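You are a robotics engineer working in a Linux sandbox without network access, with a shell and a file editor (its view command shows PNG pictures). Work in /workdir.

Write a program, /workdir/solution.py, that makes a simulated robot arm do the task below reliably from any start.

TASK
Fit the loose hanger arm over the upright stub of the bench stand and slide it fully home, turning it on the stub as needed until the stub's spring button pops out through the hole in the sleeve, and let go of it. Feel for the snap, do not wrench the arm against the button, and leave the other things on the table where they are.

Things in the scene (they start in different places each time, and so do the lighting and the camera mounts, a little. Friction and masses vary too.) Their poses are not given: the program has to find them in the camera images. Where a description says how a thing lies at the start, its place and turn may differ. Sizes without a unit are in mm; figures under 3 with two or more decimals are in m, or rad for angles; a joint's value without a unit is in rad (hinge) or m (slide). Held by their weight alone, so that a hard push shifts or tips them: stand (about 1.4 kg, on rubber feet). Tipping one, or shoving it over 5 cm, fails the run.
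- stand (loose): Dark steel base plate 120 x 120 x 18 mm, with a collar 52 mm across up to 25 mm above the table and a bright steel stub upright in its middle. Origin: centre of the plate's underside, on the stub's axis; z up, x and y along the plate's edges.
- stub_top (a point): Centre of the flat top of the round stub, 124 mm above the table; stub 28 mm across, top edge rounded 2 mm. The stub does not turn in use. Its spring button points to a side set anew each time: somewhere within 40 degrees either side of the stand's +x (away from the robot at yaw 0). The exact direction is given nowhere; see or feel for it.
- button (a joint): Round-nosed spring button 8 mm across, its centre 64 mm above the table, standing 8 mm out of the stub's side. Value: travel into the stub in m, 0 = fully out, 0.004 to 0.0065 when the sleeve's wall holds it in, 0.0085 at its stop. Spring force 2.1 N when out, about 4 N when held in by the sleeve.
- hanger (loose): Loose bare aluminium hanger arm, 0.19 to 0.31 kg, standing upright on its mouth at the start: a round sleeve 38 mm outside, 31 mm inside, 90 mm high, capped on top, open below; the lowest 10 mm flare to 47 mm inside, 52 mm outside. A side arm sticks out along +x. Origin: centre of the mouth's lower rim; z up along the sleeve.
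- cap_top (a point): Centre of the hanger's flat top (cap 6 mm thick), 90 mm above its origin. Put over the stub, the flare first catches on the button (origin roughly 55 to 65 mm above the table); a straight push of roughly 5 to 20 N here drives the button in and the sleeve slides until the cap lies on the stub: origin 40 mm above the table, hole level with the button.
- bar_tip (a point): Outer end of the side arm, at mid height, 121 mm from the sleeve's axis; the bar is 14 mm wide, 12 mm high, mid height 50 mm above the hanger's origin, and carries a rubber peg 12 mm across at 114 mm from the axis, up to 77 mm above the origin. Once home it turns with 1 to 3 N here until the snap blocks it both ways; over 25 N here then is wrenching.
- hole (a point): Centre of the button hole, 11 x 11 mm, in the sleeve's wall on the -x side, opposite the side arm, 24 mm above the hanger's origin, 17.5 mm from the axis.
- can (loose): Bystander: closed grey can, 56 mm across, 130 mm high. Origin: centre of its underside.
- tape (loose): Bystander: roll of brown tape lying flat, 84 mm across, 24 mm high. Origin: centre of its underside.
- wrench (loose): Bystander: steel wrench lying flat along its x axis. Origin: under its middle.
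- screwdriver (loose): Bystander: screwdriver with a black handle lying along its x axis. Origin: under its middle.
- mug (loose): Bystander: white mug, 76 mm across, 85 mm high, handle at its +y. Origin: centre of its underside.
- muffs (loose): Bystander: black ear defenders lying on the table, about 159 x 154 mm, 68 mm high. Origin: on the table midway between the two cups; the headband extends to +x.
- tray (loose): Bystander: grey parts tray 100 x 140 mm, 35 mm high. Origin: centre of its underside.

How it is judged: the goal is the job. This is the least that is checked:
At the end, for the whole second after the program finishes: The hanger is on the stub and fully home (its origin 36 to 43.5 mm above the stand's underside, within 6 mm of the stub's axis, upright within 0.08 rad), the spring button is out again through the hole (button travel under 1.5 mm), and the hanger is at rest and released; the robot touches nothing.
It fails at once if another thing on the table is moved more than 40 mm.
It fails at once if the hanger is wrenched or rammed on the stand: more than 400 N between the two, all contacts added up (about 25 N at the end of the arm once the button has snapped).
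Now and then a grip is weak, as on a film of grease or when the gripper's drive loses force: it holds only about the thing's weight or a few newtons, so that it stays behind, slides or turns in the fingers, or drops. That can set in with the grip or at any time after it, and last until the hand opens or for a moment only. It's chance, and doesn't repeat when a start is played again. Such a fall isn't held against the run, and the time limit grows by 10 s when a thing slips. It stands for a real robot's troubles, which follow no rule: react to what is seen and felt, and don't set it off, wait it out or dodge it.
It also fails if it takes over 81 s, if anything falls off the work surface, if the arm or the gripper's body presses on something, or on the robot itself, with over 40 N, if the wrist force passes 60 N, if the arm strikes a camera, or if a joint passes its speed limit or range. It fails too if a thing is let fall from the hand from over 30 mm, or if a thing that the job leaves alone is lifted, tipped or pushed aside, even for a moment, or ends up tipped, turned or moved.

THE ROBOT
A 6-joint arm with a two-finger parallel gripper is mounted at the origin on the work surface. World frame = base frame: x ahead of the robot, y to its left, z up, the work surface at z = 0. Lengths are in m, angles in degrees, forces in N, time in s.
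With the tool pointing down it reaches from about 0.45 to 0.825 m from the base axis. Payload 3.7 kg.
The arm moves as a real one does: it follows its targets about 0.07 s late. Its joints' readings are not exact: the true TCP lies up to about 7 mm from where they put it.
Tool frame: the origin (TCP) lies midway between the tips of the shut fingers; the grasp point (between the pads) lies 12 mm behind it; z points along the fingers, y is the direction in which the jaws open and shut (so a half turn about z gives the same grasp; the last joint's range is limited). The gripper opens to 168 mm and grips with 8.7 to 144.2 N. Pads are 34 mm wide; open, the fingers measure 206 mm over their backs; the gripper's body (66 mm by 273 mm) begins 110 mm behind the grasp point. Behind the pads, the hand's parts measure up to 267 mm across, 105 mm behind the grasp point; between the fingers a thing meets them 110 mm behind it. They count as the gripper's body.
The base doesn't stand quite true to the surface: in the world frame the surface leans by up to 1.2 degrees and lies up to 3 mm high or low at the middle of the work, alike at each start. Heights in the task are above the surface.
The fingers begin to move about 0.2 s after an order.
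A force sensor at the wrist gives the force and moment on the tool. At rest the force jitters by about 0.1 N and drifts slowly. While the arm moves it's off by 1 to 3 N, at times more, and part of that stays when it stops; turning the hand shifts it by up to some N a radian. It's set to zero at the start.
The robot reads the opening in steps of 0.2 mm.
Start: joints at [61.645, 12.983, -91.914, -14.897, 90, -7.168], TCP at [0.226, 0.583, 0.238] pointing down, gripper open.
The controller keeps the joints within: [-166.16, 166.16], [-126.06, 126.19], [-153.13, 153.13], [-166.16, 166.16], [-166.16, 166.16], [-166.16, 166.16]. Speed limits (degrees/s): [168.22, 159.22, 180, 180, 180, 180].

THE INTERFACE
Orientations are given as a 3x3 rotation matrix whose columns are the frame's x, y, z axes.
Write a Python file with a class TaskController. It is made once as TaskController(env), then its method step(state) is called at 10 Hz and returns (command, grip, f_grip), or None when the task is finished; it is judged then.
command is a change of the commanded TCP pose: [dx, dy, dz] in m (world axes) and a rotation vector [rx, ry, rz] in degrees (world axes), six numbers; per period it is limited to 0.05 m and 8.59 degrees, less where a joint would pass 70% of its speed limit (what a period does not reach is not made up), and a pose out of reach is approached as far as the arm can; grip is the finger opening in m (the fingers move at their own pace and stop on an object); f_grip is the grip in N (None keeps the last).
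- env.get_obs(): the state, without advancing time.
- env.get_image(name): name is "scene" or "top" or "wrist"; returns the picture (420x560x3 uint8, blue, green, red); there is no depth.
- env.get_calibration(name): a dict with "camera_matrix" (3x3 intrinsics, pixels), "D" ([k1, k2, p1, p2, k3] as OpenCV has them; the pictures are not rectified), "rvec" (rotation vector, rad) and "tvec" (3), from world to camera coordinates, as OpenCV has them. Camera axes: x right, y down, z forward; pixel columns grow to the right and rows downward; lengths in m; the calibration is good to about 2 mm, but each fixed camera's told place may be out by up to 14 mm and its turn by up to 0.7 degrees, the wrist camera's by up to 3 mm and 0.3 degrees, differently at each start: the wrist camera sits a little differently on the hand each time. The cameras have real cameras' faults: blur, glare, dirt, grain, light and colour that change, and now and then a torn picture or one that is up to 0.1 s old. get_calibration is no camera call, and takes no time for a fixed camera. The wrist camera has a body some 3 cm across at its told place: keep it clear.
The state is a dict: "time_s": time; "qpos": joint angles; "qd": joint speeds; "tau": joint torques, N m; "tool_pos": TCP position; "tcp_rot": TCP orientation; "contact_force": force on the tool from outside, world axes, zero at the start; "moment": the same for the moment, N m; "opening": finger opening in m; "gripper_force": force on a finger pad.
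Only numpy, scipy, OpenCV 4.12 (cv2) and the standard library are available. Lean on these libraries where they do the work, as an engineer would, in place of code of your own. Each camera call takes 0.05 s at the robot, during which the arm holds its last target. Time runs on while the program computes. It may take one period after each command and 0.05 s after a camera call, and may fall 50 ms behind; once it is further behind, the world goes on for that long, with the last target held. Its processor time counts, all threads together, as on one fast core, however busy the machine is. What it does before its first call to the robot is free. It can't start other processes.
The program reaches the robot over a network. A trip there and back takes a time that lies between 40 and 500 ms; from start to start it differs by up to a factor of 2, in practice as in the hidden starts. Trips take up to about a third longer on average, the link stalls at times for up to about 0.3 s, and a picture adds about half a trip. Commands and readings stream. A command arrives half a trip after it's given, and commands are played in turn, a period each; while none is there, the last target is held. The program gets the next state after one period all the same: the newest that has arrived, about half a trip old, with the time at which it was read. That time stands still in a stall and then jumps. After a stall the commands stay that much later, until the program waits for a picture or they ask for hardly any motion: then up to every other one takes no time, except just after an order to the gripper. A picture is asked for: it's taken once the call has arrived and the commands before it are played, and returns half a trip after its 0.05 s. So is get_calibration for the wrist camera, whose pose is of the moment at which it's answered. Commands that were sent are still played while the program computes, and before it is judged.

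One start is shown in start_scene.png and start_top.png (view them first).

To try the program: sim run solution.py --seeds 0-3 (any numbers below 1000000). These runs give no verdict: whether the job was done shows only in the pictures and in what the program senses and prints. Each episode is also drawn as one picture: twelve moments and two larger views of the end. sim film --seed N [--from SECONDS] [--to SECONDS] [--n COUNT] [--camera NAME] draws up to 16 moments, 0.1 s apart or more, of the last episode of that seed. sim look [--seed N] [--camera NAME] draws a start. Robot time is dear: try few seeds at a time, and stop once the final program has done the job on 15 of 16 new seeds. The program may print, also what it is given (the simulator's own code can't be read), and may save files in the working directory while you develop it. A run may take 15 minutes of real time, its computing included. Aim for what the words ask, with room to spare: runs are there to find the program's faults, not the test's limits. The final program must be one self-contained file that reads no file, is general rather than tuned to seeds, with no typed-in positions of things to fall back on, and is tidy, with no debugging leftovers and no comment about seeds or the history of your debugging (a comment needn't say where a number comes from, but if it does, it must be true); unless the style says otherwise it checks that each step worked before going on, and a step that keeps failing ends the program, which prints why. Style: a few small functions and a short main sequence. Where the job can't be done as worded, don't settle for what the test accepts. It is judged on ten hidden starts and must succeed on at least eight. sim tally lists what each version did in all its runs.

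View /workdir/start_scene.png

View /workdir/start_top.png

```bash
cd /workdir; ls -la; sim --help; sim run --help; sim look --help; sim film --help; nproc; python3 -V
```

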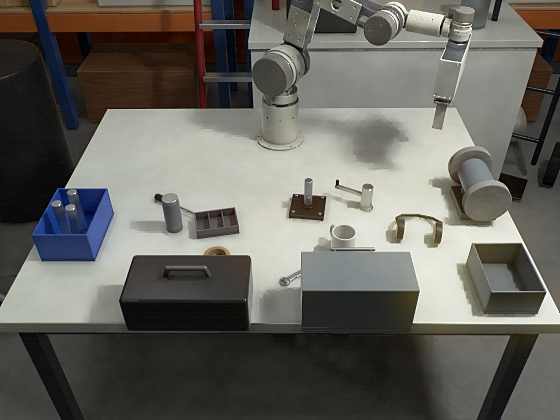

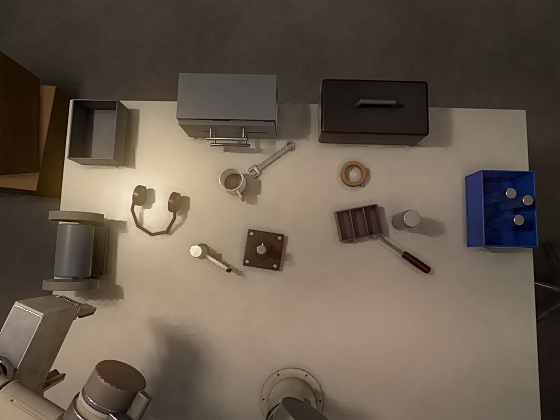

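```text
total 600
drwxr-xr-x  3 agent agent   4096 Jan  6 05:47 .
drwxr-xr-x 23 root  root    4096 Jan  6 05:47 ..
drwxr-xr-x  2 agent agent   4096 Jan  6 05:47 pics
-rw-r--r--  1 agent agent 309573 Jan  1  1970 start_scene.png
-rw-r--r--  1 agent agent 288154 Jan  1  1970 start_top.png
usage: sim [-h] {run,look,film,tally} ...

positional arguments:
  {run,look,film,tally}

options:
  -h, --help            show this help message and exit
usage: sim run [-h] [--seeds SEEDS] [--film] program

positional arguments:
  program

options:
  -h, --help     show this help message and exit
  --seeds SEEDS
  --film
usage: sim look [-h] [--seed SEED] [--camera CAMERA]

options:
  -h, --help       show this help message and exit
  --seed SEED
  --camera CAMERA
usage: sim film [-h] [--seed SEED] [--from START] [--to STOP] [--n N]
                [--camera CAMERA]

options:
  -h, --help       show this help message and exit
  --seed SEED
  --from START
  --to STOP
  --n N
  --camera CAMERA
4
Python 3.13.15
```

```bash
cd /workdir; for s in 0 1 2 3 4 5; do for c in top scene; do sim look --seed $s --camera $c; done; done; sim look --seed 0 --camera wrist; ls pics; sim tally
```

```text
picture: /workdir/pics/look_1.png
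picture: /workdir/pics/look_2.png
picture: /workdir/pics/look_3.png
picture: /workdir/pics/look_4.png
picture: /workdir/pics/look_5.png
picture: /workdir/pics/look_6.png
picture: /workdir/pics/look_7.png
picture: /workdir/pics/look_8.png
picture: /workdir/pics/look_9.png
picture: /workdir/pics/look_10.png
picture: /workdir/pics/look_11.png
picture: /workdir/pics/look_12.png
picture: /workdir/pics/look_13.png
look_1.png
look_10.png
look_11.png
look_12.png
look_13.png
look_2.png
look_3.png
look_4.png
look_5.png
look_6.png
look_7.png
look_8.png
look_9.png
no runs yet
```

```bash
cd /workdir; python3 -c "
import cv2,numpy as np
im=[cv2.imread(f'pics/look_{i}.png') for i in range(1,14)]
print(im[0].shape)
t=im[0:12:2];s=im[1:12:2]
cv2.imwrite('t.png',np.vstack([np.hstack(t[:3]),np.hstack(t[3:])]))
cv2.imwrite('s.png',np.vstack([np.hstack(s[:3]),np.hstack(s[3:])]))
"
```

View /workdir/t.png

View /workdir/s.png

View /workdir/pics/look_13.png

```text
(420, 560, 3)
```

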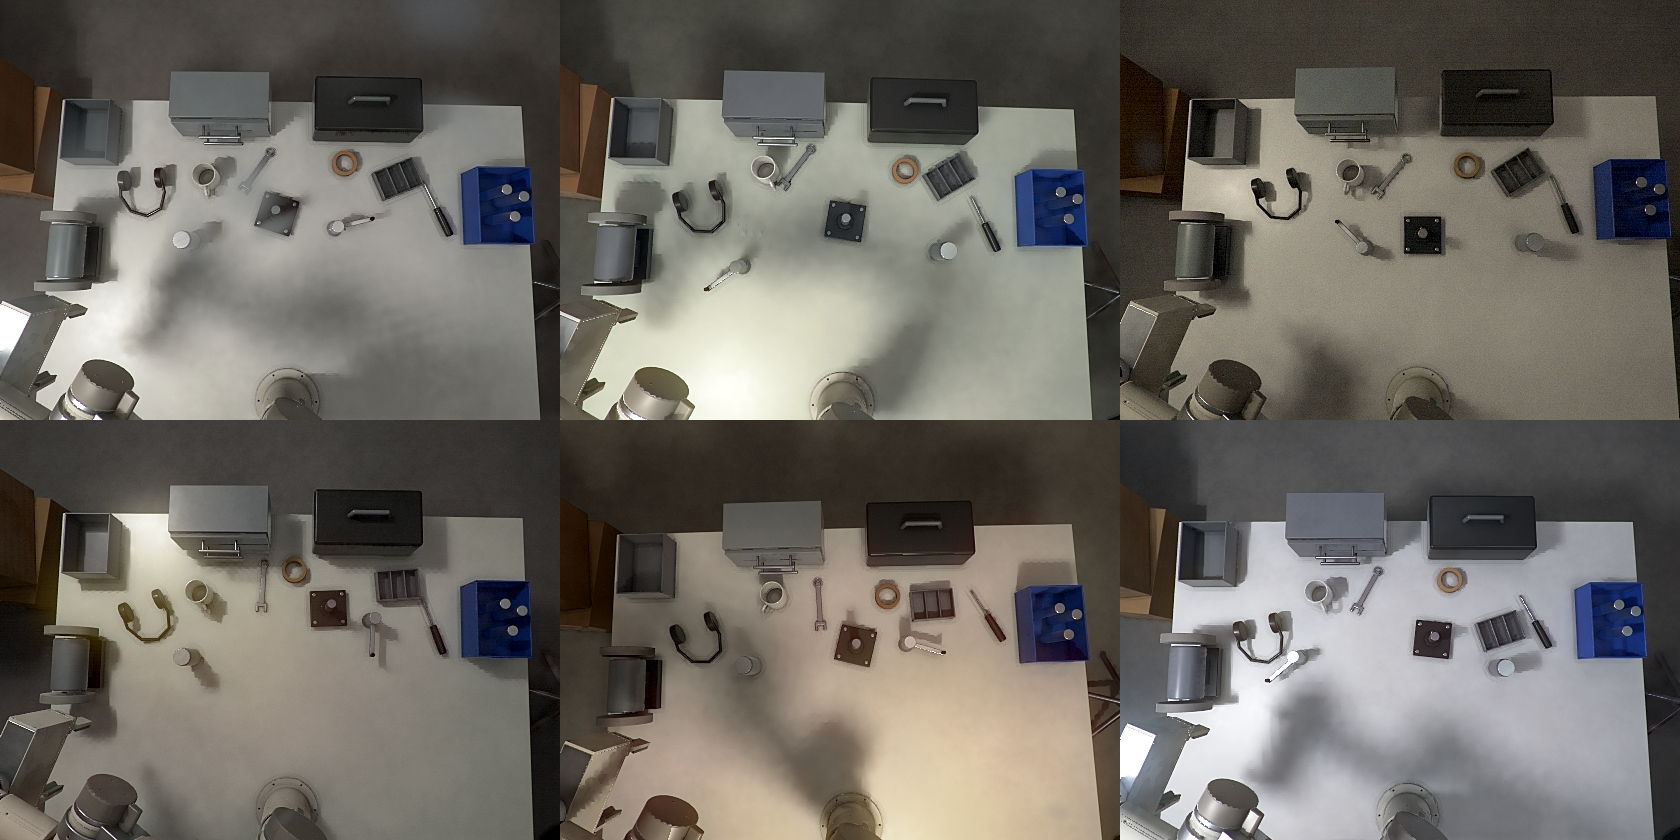

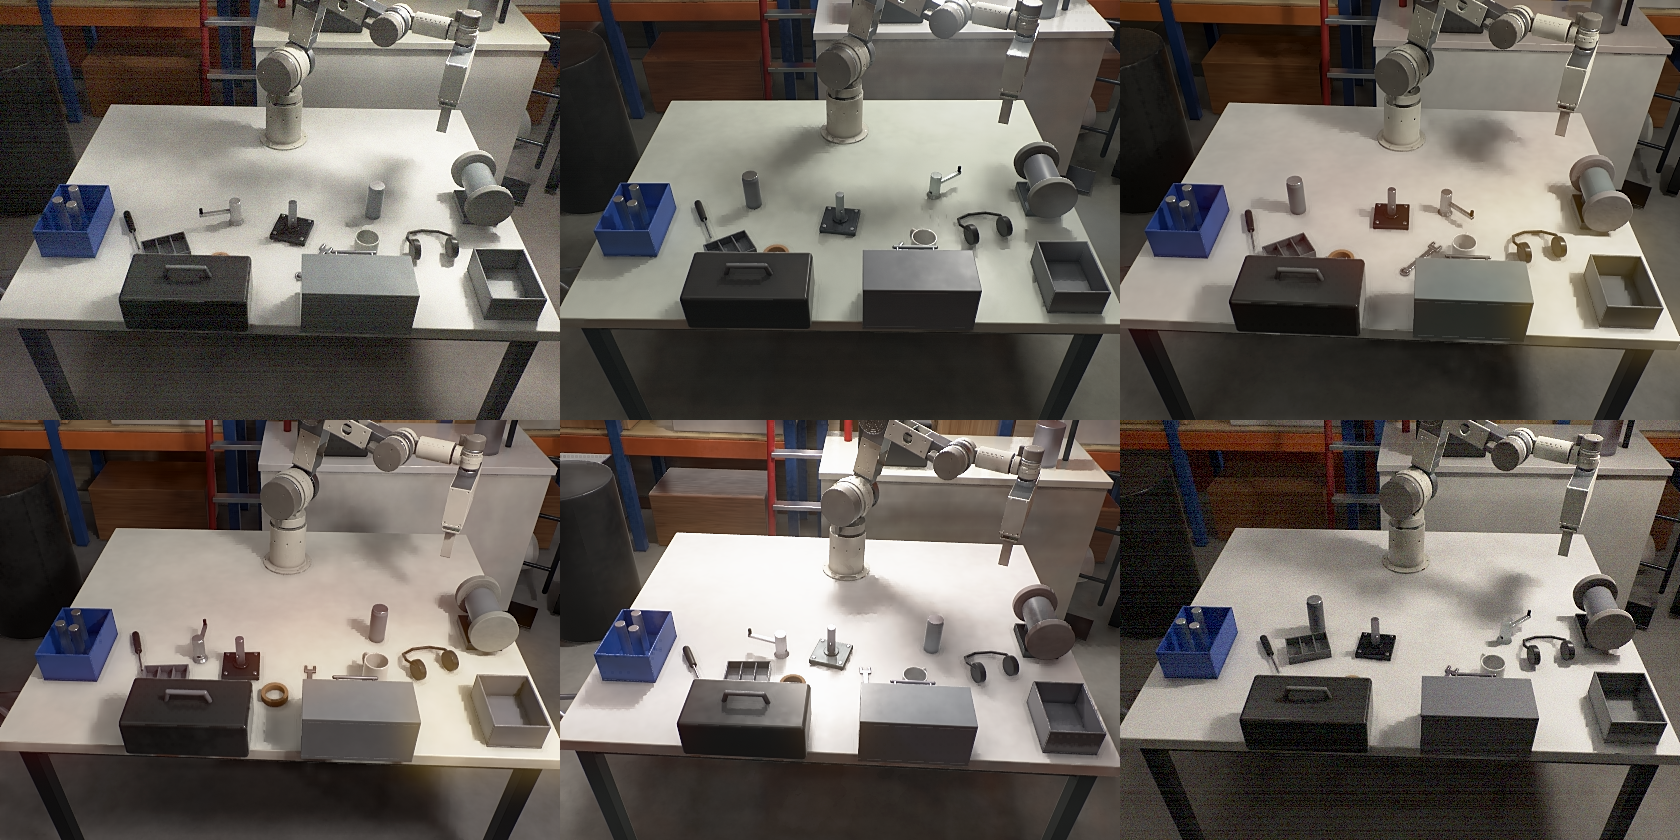

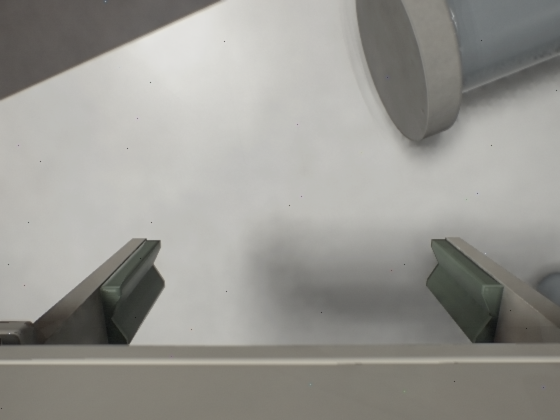

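```bash
cd /workdir; mkdir -p data; cat > probe0.py <<'E'
import numpy as np, cv2, pickle
np.set_printoptions(precision=4,suppress=True)
class TaskController:
    def __init__(s,env):
        s.env=env
        st=env.get_obs(); print(st)
        for n in ['scene','top','wrist']:
            c=env.get_calibration(n); print(n,c)
            R=cv2.Rodrigues(np.array(c['rvec'],float))[0]; p=-R.T@np.ravel(c['tvec']); print('pos',p,'\n',R.T)
        Rt=np.array(st['tcp_rot']); print('in tool',Rt.T@(p-st['tool_pos']),'\n',Rt.T@R.T)
        print([a for a in dir(env)])
    def step(s,st):
        print(st['time_s'])
        return None
E
sim run probe0.py --seeds 0
```

```text
seed 0: ran (1.39 s)
  peaks (forces smoothed over 0.04 s; joint_speed as a share of its limit): {'wrist_N': 0.04, 'joint_speed': 0.0}
  printed:
    {'time_s': 0.0, 'qpos': array([ 61.6447,  12.9845, -91.957 , -14.8698,  90.0004,  -7.1679]), 'qd': array([ 0.0283, -0.0194, -0.0292,  0.0173, -0.0368, -0.0153]), 'tau': array([ -0.3229, -50.3188,  33.4656,  -8.7591,  -0.0279,   0.0138]), 'tool_pos': array([0.2257, 0.5824, 0.238 ]), 'tcp_rot': array([[ 0.3614,  0.9324, -0.0006],
           [ 0.9324, -0.3614, -0.0011],
           [-0.0012, -0.0002, -1.    ]]), 'contact_force': array([0., 0., 0.]), 'moment': array([-0.0001, -0.001 ,  0.0006]), 'gripper_force': 0.0, 'opening': 0.168072}
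    scene {'camera_matrix': array([[539.5833,   0.    , 279.5   ],
           [  0.    , 539.5833, 209.5   ],
           [  0.    ,   0.    ,   1.    ]]), 'D': array([0., 0., 0., 0., 0.]), 'rvec': array([ 1.65  ,  1.7136, -0.7927]), 'tvec': array([ 0.0044, -0.2845,  2.269 ])}
    pos [1.9488 0.0069 1.1964] 
     [[-0.0238  0.6247 -0.7805]
     [ 0.9993  0.0377 -0.0003]
     [ 0.0292 -0.78   -0.6251]]
    top {'camera_matrix': array([[377.475 ,   0.    , 287.9408],
           [  0.    , 377.0667, 210.025 ],
           [  0.    ,   0.    ,   1.    ]]), 'D': array([-0.0546,  0.0641,  0.0003, -0.    , -0.0207]), 'rvec': array([ 2.1621, -2.1527,  0.0966]), 'tvec': array([0.0028, 0.6063, 1.1909])}
    pos [ 0.4749 -0.0171  1.2491] 
     [[ 0.0053 -0.9942  0.1074]
     [-0.9998 -0.0034  0.0184]
     [-0.0179 -0.1075 -0.994 ]]
    wrist {'camera_matrix': array([[377.02  ,   0.    , 280.375 ],
           [  0.    , 376.67  , 211.3725],
           [  0.    ,   0.    ,   1.    ]]), 'D': array([-0.0533,  0.0614, -0.0001,  0.0003, -0.0201]), 'rvec': array([-2.8139,  0.5271,  0.0749]), 'tvec': array([0.0084, 0.5633, 0.6399])}
    pos [0.2525 0.6737 0.4575] 
     [[ 0.9322 -0.3476 -0.1008]
     [-0.362  -0.8952 -0.26  ]
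     [ 0.0001  0.2788 -0.9603]]
    in tool [ 0.0946 -0.008  -0.2196] 
     [[-0.0006 -0.9607 -0.2777]
     [ 1.     -0.0006  0.0001]
     [-0.0003 -0.2777  0.9607]]
    ['MotionError', '__class__', '__delattr__', '__dict__', '__dir__', '__doc__', '__eq__', '__format__', '__ge__', '__getattribute__', '__getstate__', '__gt__', '__hash__', '__init__', '__init_subclass__', '__le__', '__lt__', '__module__', '__ne__', '__new__', '__reduce__', '__reduce_ex__', '__repr__', '__setattr__', '__sizeof__', '__str__', '__subclasshook__', '__weakref__', 'get_calibration', 'get_image', 'get_obs']
    0.05
1 run
```

```bash
cd /workdir; mkdir -p looks; for s in $(seq 0 39); do for c in top scene; do f=$(sim look --seed $s --camera $c | awk '{print $2}'); mv $f looks/${c}_$s.png; done; done; python3 -c "
import cv2,numpy as np
im=[cv2.resize(cv2.imread(f'looks/top_{i}.png')[150:310,110:450],None,fx=1.4,fy=1.4,interpolation=cv2.INTER_CUBIC) for i in range(6,30)]
cv2.imwrite('t.png',np.vstack([np.hstack(im[i:i+4]) for i in range(0,24,4)]))
"
```

View /workdir/t.png

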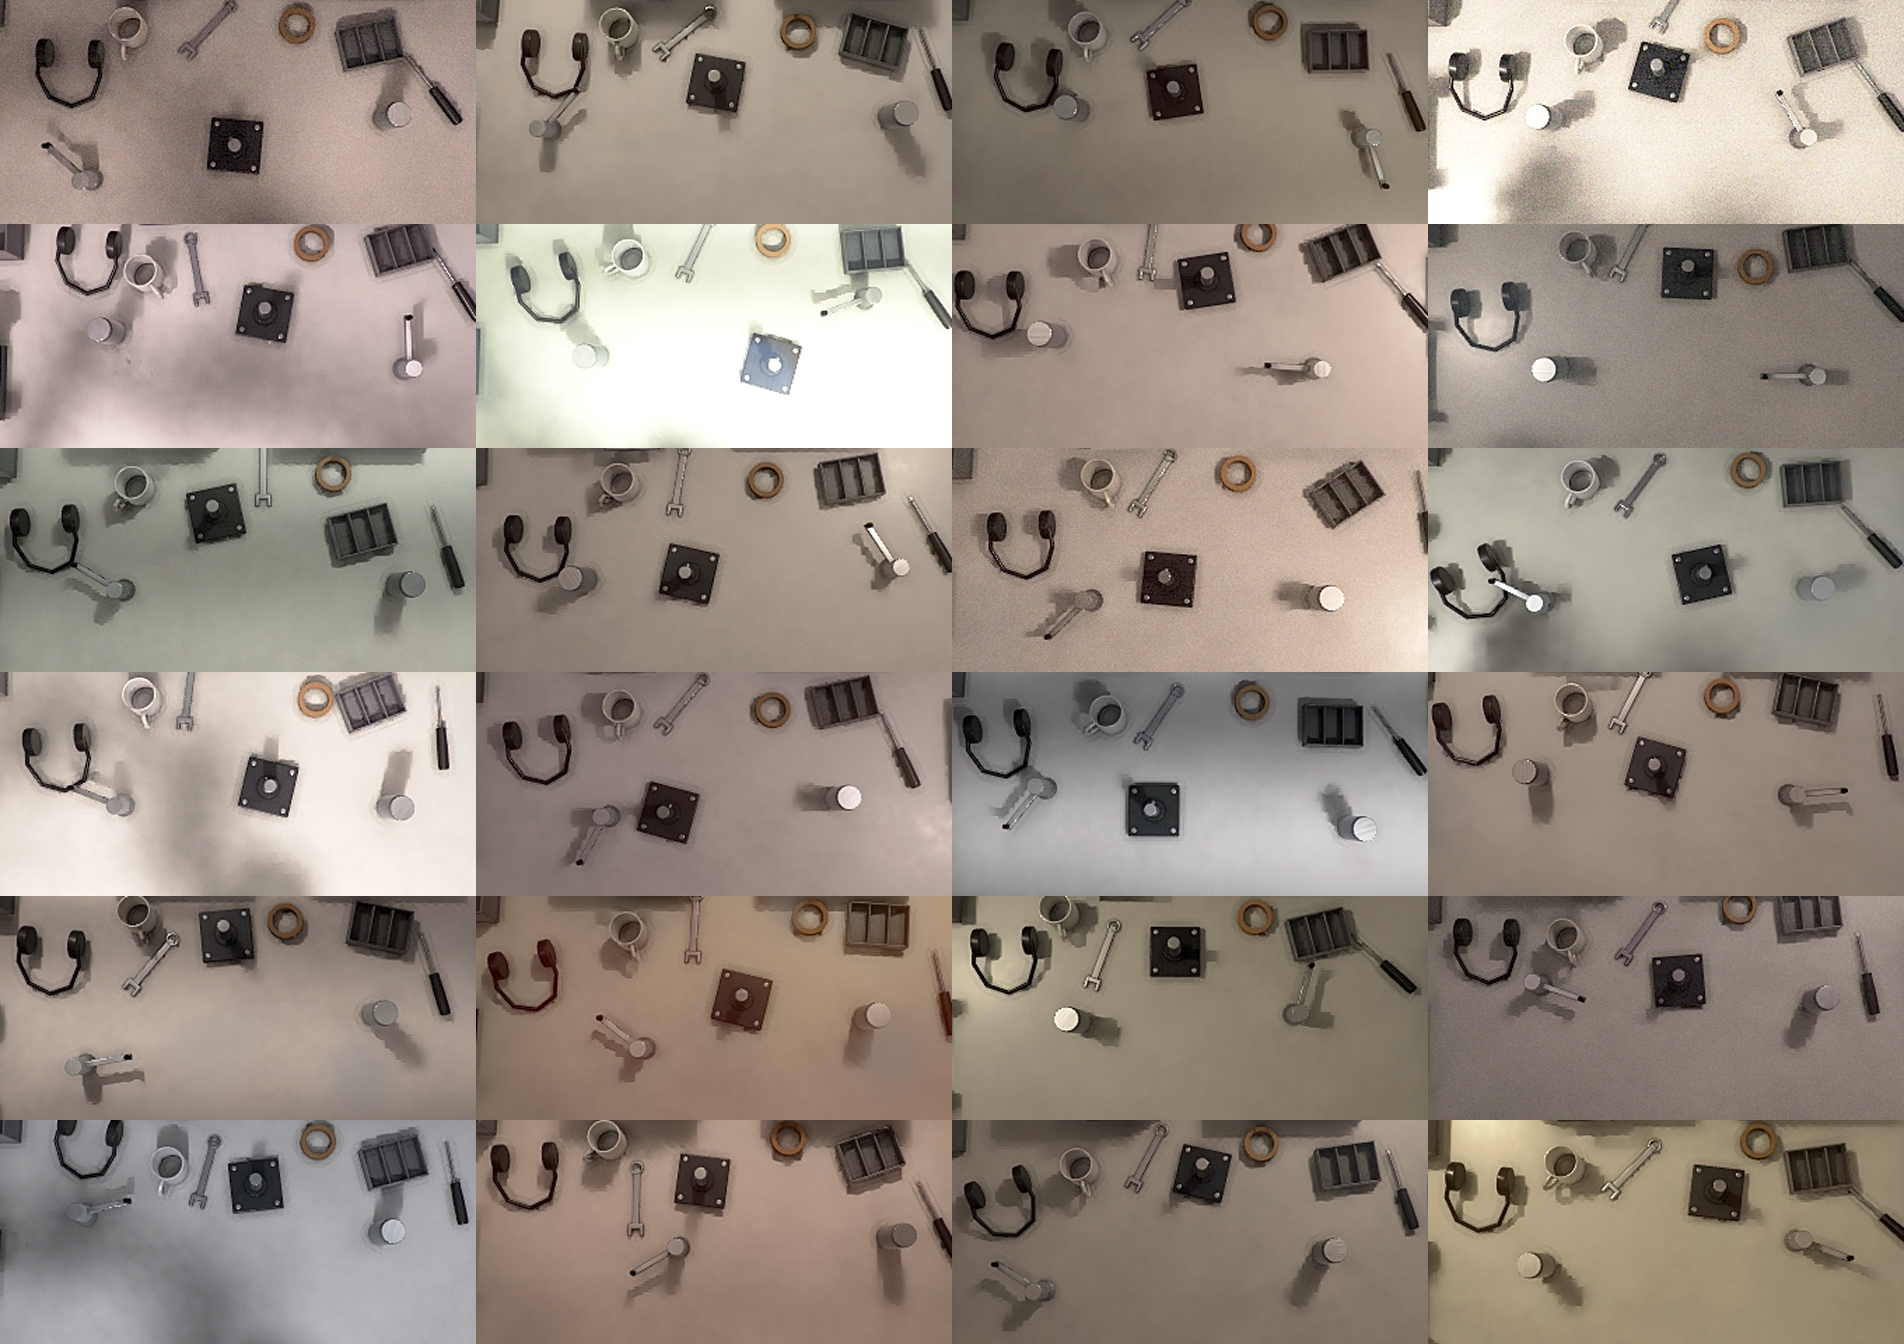

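```bash
cd /workdir; cat > vis.py <<'E'
import cv2, numpy as np
from scipy.ndimage import maximum_filter
UP=np.array([0,0,1.])
class View:
    def __init__(s,image,cal,blur=0.8):
        s.K=np.array(cal['camera_matrix'],float)
        s.R=cv2.Rodrigues(np.array(cal['rvec'],float))[0]
        s.eye=-s.R.T@np.ravel(cal['tvec'])
        s.image=cv2.undistort(image,s.K,np.array(cal['D'],float))
        s.log=np.log(cv2.GaussianBlur(cv2.cvtColor(s.image,cv2.COLOR_BGR2GRAY).astype(np.float32),(0,0),blur)+20)
        gx,gy=(cv2.Scharr(s.log,-1,*d,scale=1/32) for d in ((1,0),(0,1)))
        p=gx*gx+gy*gy
        w=1/(p+4*np.median(p)+0.01**2)
        s.edges=np.dstack([(gy*gy-gx*gx)*w,-2*gx*gy*w])
        s.dark=np.clip((cv2.medianBlur(cv2.cvtColor(s.image,cv2.COLOR_BGR2GRAY),21)+20.)/np.exp(s.log)-1,0,1).astype(np.float32)
    def project(s,P):
        q=((P-s.eye)@(s.K@s.R).T).astype(np.float32)
        return q[...,:2]/q[...,2:]
    def sample(s,m,uv):
        return cv2.remap(m,uv.reshape(-1,uv.shape[-2],2),None,cv2.INTER_LINEAR).reshape(uv.shape[:-1]+m.shape[2:])
    def match(s,P):
        uv=s.project(P); d=np.diff(uv,axis=-2); mid=uv[...,1:,:]-d/2
        e=s.sample(s.edges,mid); x,y=d[...,0],d[...,1]
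        return ((e[...,0]*(x*x-y*y)+e[...,1]*2*x*y)/(x*x+y*y+1e-9)).mean(-1)
def place(pts,pos,yaw):
    c,s=np.cos(yaw)[...,None],np.sin(yaw)[...,None]
    x,y,z=np.transpose(pts)
    return pos[...,None,:]+np.stack(np.broadcast_arrays(c*x-s*y,s*x+c*y,z),-1)
def arc(r,z,half=np.pi,n=25):
    a=np.linspace(-half,half,n); return np.c_[r*np.cos(a),r*np.sin(a),np.full(n,z)]
def line(a,b,n=9): return np.linspace(a,b,n)
def bearing(v): return np.arctan2(v[...,1],v[...,0])
def sleeve(v,pos):
    f=bearing(v.eye-pos)
    return (2*v.match(place(arc(.019,.09),pos,f))+v.match(place(arc(.026,.001,1.6,13),pos,f))
       +.5*sum(v.match(place(line((0,y,.015),(0,y,.08),5),pos,f)) for y in(-.019,.019)))/4
def bar(v,pos,yaw):
    e=sum(v.match(place(line((.03,y,.052),(.105,y,.052)),pos,yaw)) for y in(-.007,.007))/2
    peg=v.sample(v.dark,v.project(place(line((.114,0,.066),(.114,0,.076),2),pos,yaw))).mean(-1)
    return (e+peg)/2
def plate(v,pos,yaw):
    return sum(v.match(place(line((.06,-.055,.018),(.06,.055,.018)),pos,yaw+k*np.pi/2)) for k in range(4))/4
def stub(v,pos):
    return v.match(place(arc(.0135,.124,n=13),pos,np.zeros(len(pos))))
def peaks(score,step,n):
    X,Y=np.meshgrid(np.arange(.3,.86,step),np.arange(-.55,.55,step),indexing='ij')
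    pos=np.dstack([X,Y,0*X]); S=np.array([score(r) for r in pos])
    ok=(S==maximum_filter(S,3))&(np.hypot(X,Y)>.42)&(np.hypot(X,Y)<.85)
    return pos[ok][np.argsort(-S[ok])[:n]]
E
cat > t1.py <<'E'
from vis import *
import time
cal={'camera_matrix': np.array([[377.475,0,287.9408],[0,377.0667,210.025],[0,0,1]]), 'D': np.array([-0.0546,0.0641,0.0003,-0.,-0.0207]), 'rvec': np.array([2.1621,-2.1527,0.0966]), 'tvec': np.array([0.0028,0.6063,1.1909])}
out=[]
for i in range(40):
    t=time.process_time()
    v=View(cv2.imread(f'looks/top_{i}.png'),cal,0.6)
    c=peaks(lambda p:sleeve(v,p),.003,80)
    yaw=np.radians(np.arange(0,360,2.))
    S=sleeve(v,c)[:,None]+bar(v,c[:,None],yaw[None])
    o=np.argsort(-S.max(1)); h=c[o[0]]; hy=yaw[S[o[0]].argmax()]
    sec=[S[k].max() for k in o if np.linalg.norm(c[k]-h)>.03][0]
    c=peaks(lambda p:stub(v,p),.003,150)
    c=(c[:,None]+np.array([[a,b,0] for a in(-.003,0,.003) for b in(-.003,0,.003)])).reshape(-1,3)
    yaw=np.radians(np.arange(-45,45,4.))
    S2=.3*stub(v,c)[:,None]+plate(v,c[:,None],yaw[None])
    o=np.argsort(-S2.max(1)); s=c[o[0]]; sy=yaw[S2[o[0]].argmax()]
    sec2=[S2[k].max() for k in o if np.linalg.norm(c[k]-s)>.03][0]
    print(i,h[:2].round(3),'%.0f %.2f %.2f'%(np.degrees(hy),S.max(),sec),s[:2].round(3),'%.0f %.2f %.2f'%(np.degrees(sy),S2.max(),sec2),'%.2f'%(time.process_time()-t))
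    im=v.image.copy()
    cv2.polylines(im,[v.project(place(np.array([[0,0,.09],[.114,0,.07]]),h,np.array(hy))).astype(np.int32)],0,(0,0,255))
    cv2.polylines(im,[v.project(place(np.array([[.06,.06,.018],[.06,-.06,.018],[-.06,-.06,.018],[-.06,.06,.018]]),s,np.array(sy))).astype(np.int32)],1,(0,255,0))
    out.append(im[150:310,110:450])
cv2.imwrite('t.png',np.vstack([np.hstack(out[i:i+5]) for i in range(0,40,5)]))
E
OMP_NUM_THREADS=1 python3 t1.py
```

View /workdir/t.png

```text
0 [ 0.549 -0.145] 282 1.59 1.18 [0.597 0.041] -17 1.15 0.63 0.53
1 [0.423 0.35 ] 128 1.33 1.21 [0.573 0.014] -9 1.19 0.62 0.58
2 [0.486 0.146] 46 1.38 1.13 [ 0.528 -0.04 ] -1 1.21 0.63 0.69
3 [ 0.642 -0.265] 176 1.32 1.12 [ 0.681 -0.127] 3 1.25 0.83 0.70
4 [ 0.567 -0.184] 252 1.66 1.12 [ 0.558 -0.022] -13 1.19 0.63 0.64
5 [0.519 0.362] 132 1.42 1.23 [ 0.579 -0.073] -5 1.21 0.73 0.47
6 [0.384 0.374] 48 1.43 1.04 [0.465 0.038] -5 1.22 0.67 0.46
7 [0.501 0.422] 318 1.51 1.20 [0.615 0.029] -13 1.18 0.74 0.46
8 [ 0.486 -0.373] 196 1.28 1.22 [0.591 0.068] 11 1.20 0.80 0.50
9 [ 0.483 -0.28 ] 30 1.30 1.22 [0.639 0.05 ] -17 1.21 0.52 0.43
10 [ 0.471 -0.352] 2 1.64 1.10 [ 0.597 -0.028] -9 1.21 0.80 0.46
11 [ 0.63  -0.325] 108 1.39 1.13 [ 0.477 -0.1  ] -17 1.11 0.68 0.43
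12 [ 0.471 -0.259] 86 1.42 1.22 [ 0.675 -0.007] 11 1.23 0.76 0.44
13 [ 0.456 -0.301] 92 1.26 1.17 [ 0.69  -0.016] -1 1.20 0.63 0.42
14 [0.474 0.299] 60 1.49 1.21 [0.657 0.086] 15 1.17 0.73 0.43
15 [ 0.525 -0.382] 32 1.59 1.15 [0.513 0.092] -13 1.22 0.89 0.44
16 [0.453 0.263] 136 1.36 1.09 [0.501 0.083] -5 1.18 0.71 0.43
17 [0.444 0.317] 66 1.71 1.25 [ 0.51  -0.052] 15 1.23 0.74 0.42
18 [0.492 0.302] 70 1.43 1.26 [ 0.537 -0.04 ] -13 1.15 0.76 0.43
19 [0.465 0.275] 152 1.49 1.09 [0.477 0.137] -13 1.25 0.78 0.43
20 [0.531 0.374] 140 1.35 1.14 [0.483 0.116] -1 1.16 0.70 0.43
21 [ 0.522 -0.256] 274 1.41 1.24 [0.579 0.056] -13 1.12 0.75 0.43
22 [0.699 0.398] 174 1.14 1.10 [0.717 0.062] 3 1.16 0.79 0.43
23 [0.45  0.194] 54 1.70 1.22 [ 0.564 -0.031] -13 1.19 0.73 0.43
24 [ 0.528 -0.208] 342 1.47 1.30 [0.678 0.068] -1 1.26 0.75 0.44
25 [0.597 0.329] 250 1.46 1.13 [0.609 0.002] 7 1.19 0.79 0.43
26 [0.585 0.395] 282 1.29 1.13 [ 0.654 -0.01 ] 7 1.20 0.72 0.44
27 [0.51  0.113] 124 1.58 1.20 [0.663 0.059] -5 1.23 0.65 0.44
28 [0.411 0.371] 60 1.35 1.11 [0.684 0.005] -13 1.22 0.87 0.43
29 [ 0.525 -0.271] 250 1.57 1.16 [ 0.636 -0.085] -9 1.21 0.83 0.43
30 [ 0.519 -0.304] 78 1.33 1.20 [ 0.687 -0.055] 3 1.21 0.85 0.46
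31 [0.48  0.161] 298 1.43 1.09 [ 0.669 -0.049] -13 1.15 0.62 0.50
32 [ 0.468 -0.205] 274 1.70 1.07 [0.537 0.104] -9 1.17 0.70 0.54
33 [ 0.465 -0.289] 320 1.43 1.05 [ 0.66  -0.106] -9 1.19 0.79 0.50
34 [ 0.513 -0.157] 252 1.46 1.16 [0.6   0.029] -1 1.21 0.72 0.49
35 [0.534 0.266] 354 1.66 1.25 [0.609 0.017] 15 1.20 0.77 0.50
36 [0.51  0.239] 242 1.37 1.27 [ 0.63 -0.04] -5 1.15 0.66 0.49
37 [ 0.477 -0.334] 62 1.35 1.24 [0.525 0.029] 7 1.19 0.67 0.49
38 [0.669 0.356] 172 1.15 1.13 [ 0.489 -0.079] 3 1.21 0.64 0.51
39 [0.555 0.143] 52 1.58 1.17 [ 0.666 -0.004] -17 1.07 0.75 0.50
```

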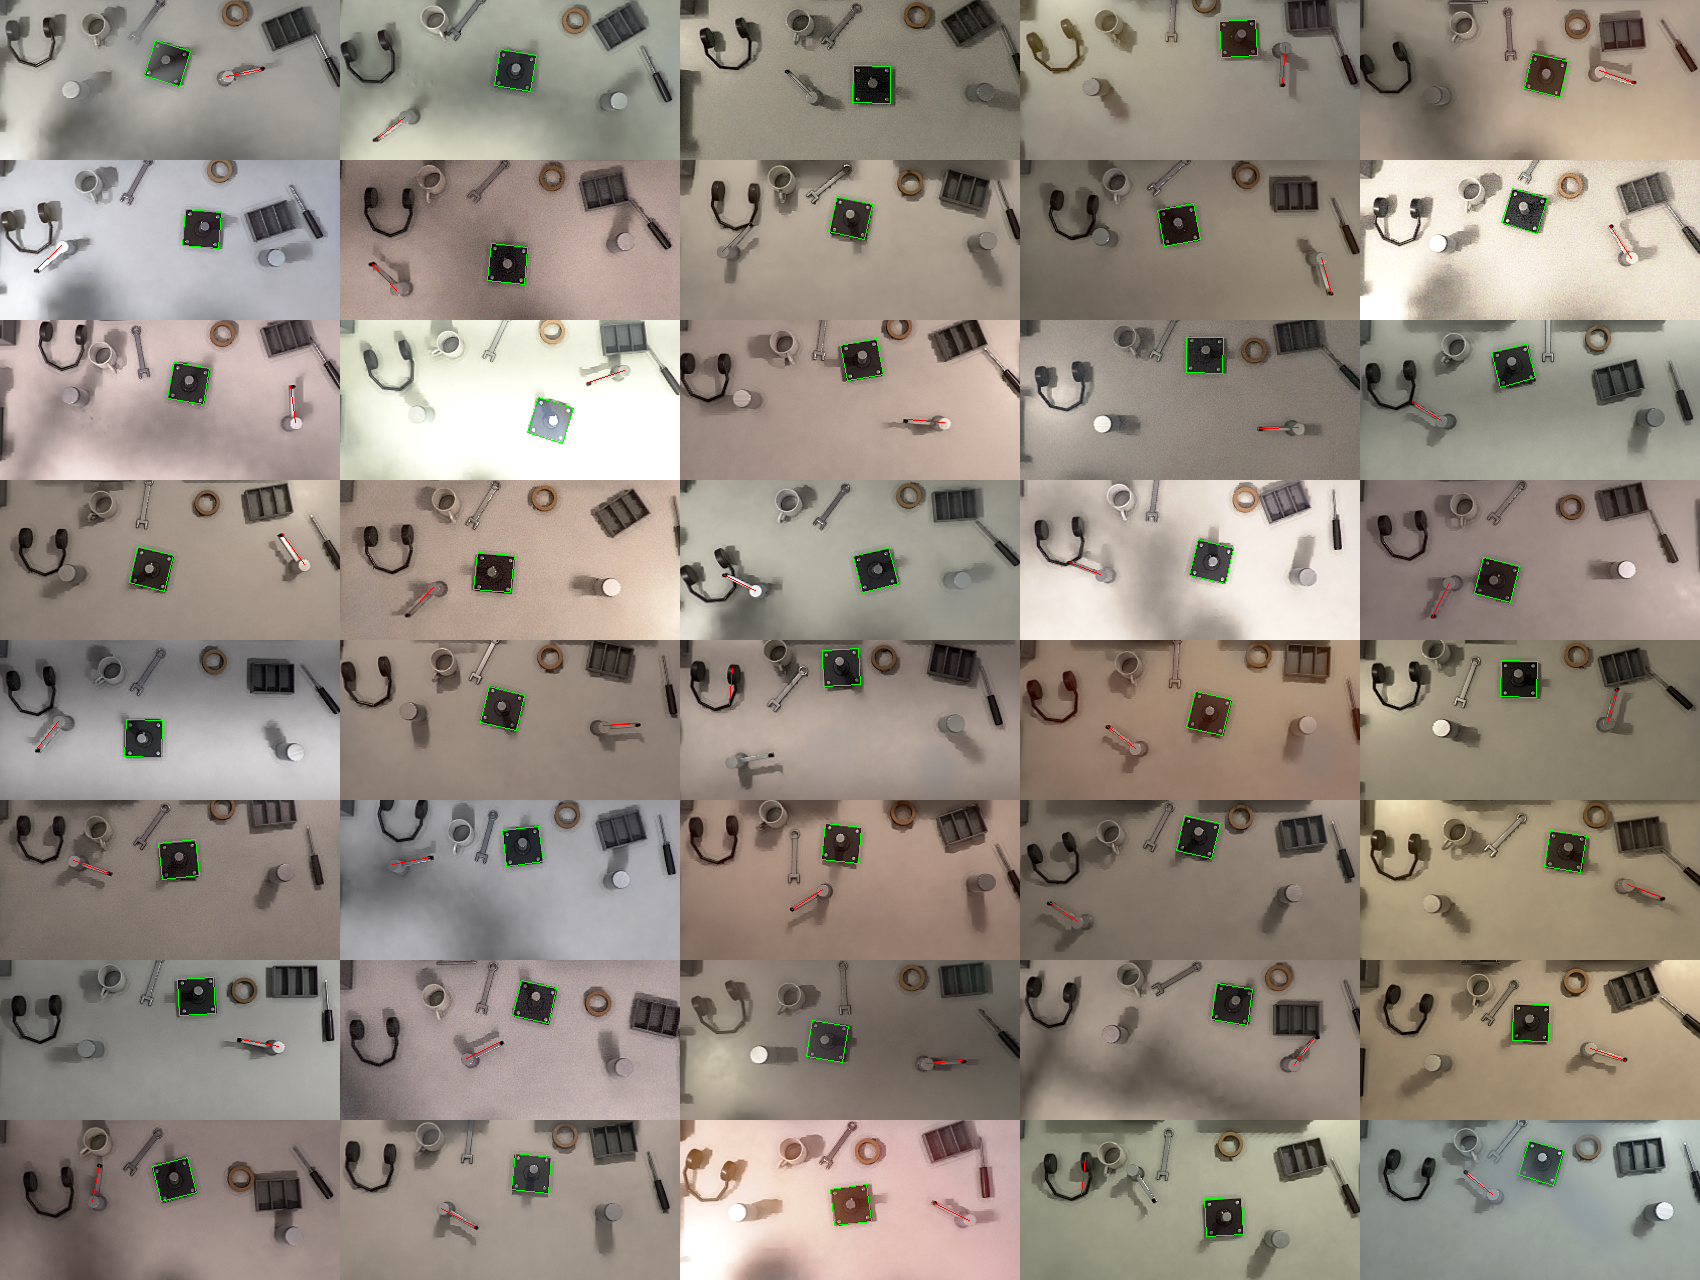

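```bash
cd /workdir; cat vis.py > probe1.py; cat >> probe1.py <<'E'
import pickle,time
from scipy.spatial.transform import Rotation as Rot
def down(y): return np.array([[np.cos(y),np.sin(y),0],[np.sin(y),-np.cos(y),0],[0,0,-1]])
class TaskController:
    def __init__(s,env):
        s.env=env; s.st=env.get_obs(); s.pos=np.array(s.st['tool_pos']); s.yaw=bearing(s.st['tcp_rot'][:,0]); s.g=.168; s.f=40
        s.log=[]; s.shots=[]; s.gen=s.main()
    def step(s,st):
        s.st=st; s.log.append((st,s.pos.copy(),s.yaw))
        return next(s.gen,None)
    def move(s,p,yaw,v=.3):
        d=np.array(p)-s.pos; a=yaw-s.yaw
        n=int(max(np.linalg.norm(d)/v,abs(a)/1.2)*15)+3
        w=np.diff((1-np.cos(np.linspace(0,np.pi,n+1)))/2)
        for k in w:
            s.pos=s.pos+k*d; s.yaw+=k*a
            yield np.r_[k*d,0,0,np.degrees(k*a)],s.g,s.f
    def wait(s,n):
        for _ in range(n): yield np.zeros(6),s.g,s.f
    def shot(s,n):
        im=s.env.get_image(n); c=s.env.get_calibration(n); s.shots.append((n,im,c,s.env.get_obs(),s.pos.copy(),s.yaw)); return View(im,c,.6)
    def main(s):
        v=s.shot('top')
        c=peaks(lambda p:sleeve(v,p),.003,80)
        yaw=np.radians(np.arange(-180,180,2.))
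        S=sleeve(v,c)[:,None]+bar(v,c[:,None],yaw[None])
        o=np.argsort(-S.max(1)); h=c[o[0]]; hy=yaw[S[o[0]].argmax()]
        c=peaks(lambda p:stub(v,p),.003,150)
        yaw=np.radians(np.arange(-45,45,4.))
        S2=.3*stub(v,c)[:,None]+plate(v,c[:,None],yaw[None])
        o=np.argsort(-S2.max(1)); st=c[o[0]]
        print(h,hy,st,s.st['time_s'])
        for off,y in(((-.05,0,.18),0),((0,0,.18),0),((0,0,.18),1.3),((0,0,.18),-1.3)):
            yield from s.move(st+off,y); yield from s.wait(3); s.shot('wrist')
        for y in (-1.2,1.2,0):
            yield from s.move(h+(0,0,.17),bearing(h)+y); yield from s.wait(3); s.shot('wrist')
        s.g=.0
        yield from s.wait(20); s.shot('wrist')
        pickle.dump((h,hy,st,s.shots,s.log),open('data/p1_%d.pkl'%int(1000*h[0]+1e6*abs(round(h[1],3))),'wb'))
E
sim run probe1.py --seeds 0-2; ls data
cat > show.py <<'E'
import pickle,glob,cv2,numpy as np
rows=[]
for f in sorted(glob.glob('data/p1_*')):
    d=pickle.load(open(f,'rb')); w=[s[1] for s in d[3][1:]]
    rows.append(np.hstack([w[0],w[1],w[6]]))
cv2.imwrite('t.png',np.vstack(rows))
E
python3 show.py
```

View /workdir/t.png

```text
seed 0: ran (23.52 s, 0.21 s of it while the program computed)
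  peaks (forces smoothed over 0.04 s; joint_speed as a share of its limit): {'wrist_N': 2.03, 'joint_speed': 0.37}
  printed:
    [ 0.549 -0.145  0.   ] -1.361356816555577 [0.597 0.041 0.   ] 0.0
seed 1: ran (24.62 s, 0.42 s of it while the program computed)
  peaks (forces smoothed over 0.04 s; joint_speed as a share of its limit): {'wrist_N': 2.12, 'joint_speed': 0.37}
  printed:
    [0.417 0.341 0.   ] 2.234021442552742 [0.564 0.011 0.   ] 0.0
seed 2: ran (23.89 s, 0.33 s of it while the program computed)
  peaks (forces smoothed over 0.04 s; joint_speed as a share of its limit): {'wrist_N': 2.09, 'joint_speed': 0.37}
  printed:
    [0.48  0.173 0.   ] 0.8028514559173916 [ 0.522 -0.013  0.   ] 0.0
seed 0 drawn, picture: /workdir/pics/film_4_0.png
seed 1 drawn, picture: /workdir/pics/film_4_1.png
seed 2 drawn, picture: /workdir/pics/film_4_2.png
3 run
p1_145549.pkl
p1_173480.pkl
p1_341417.pkl
```

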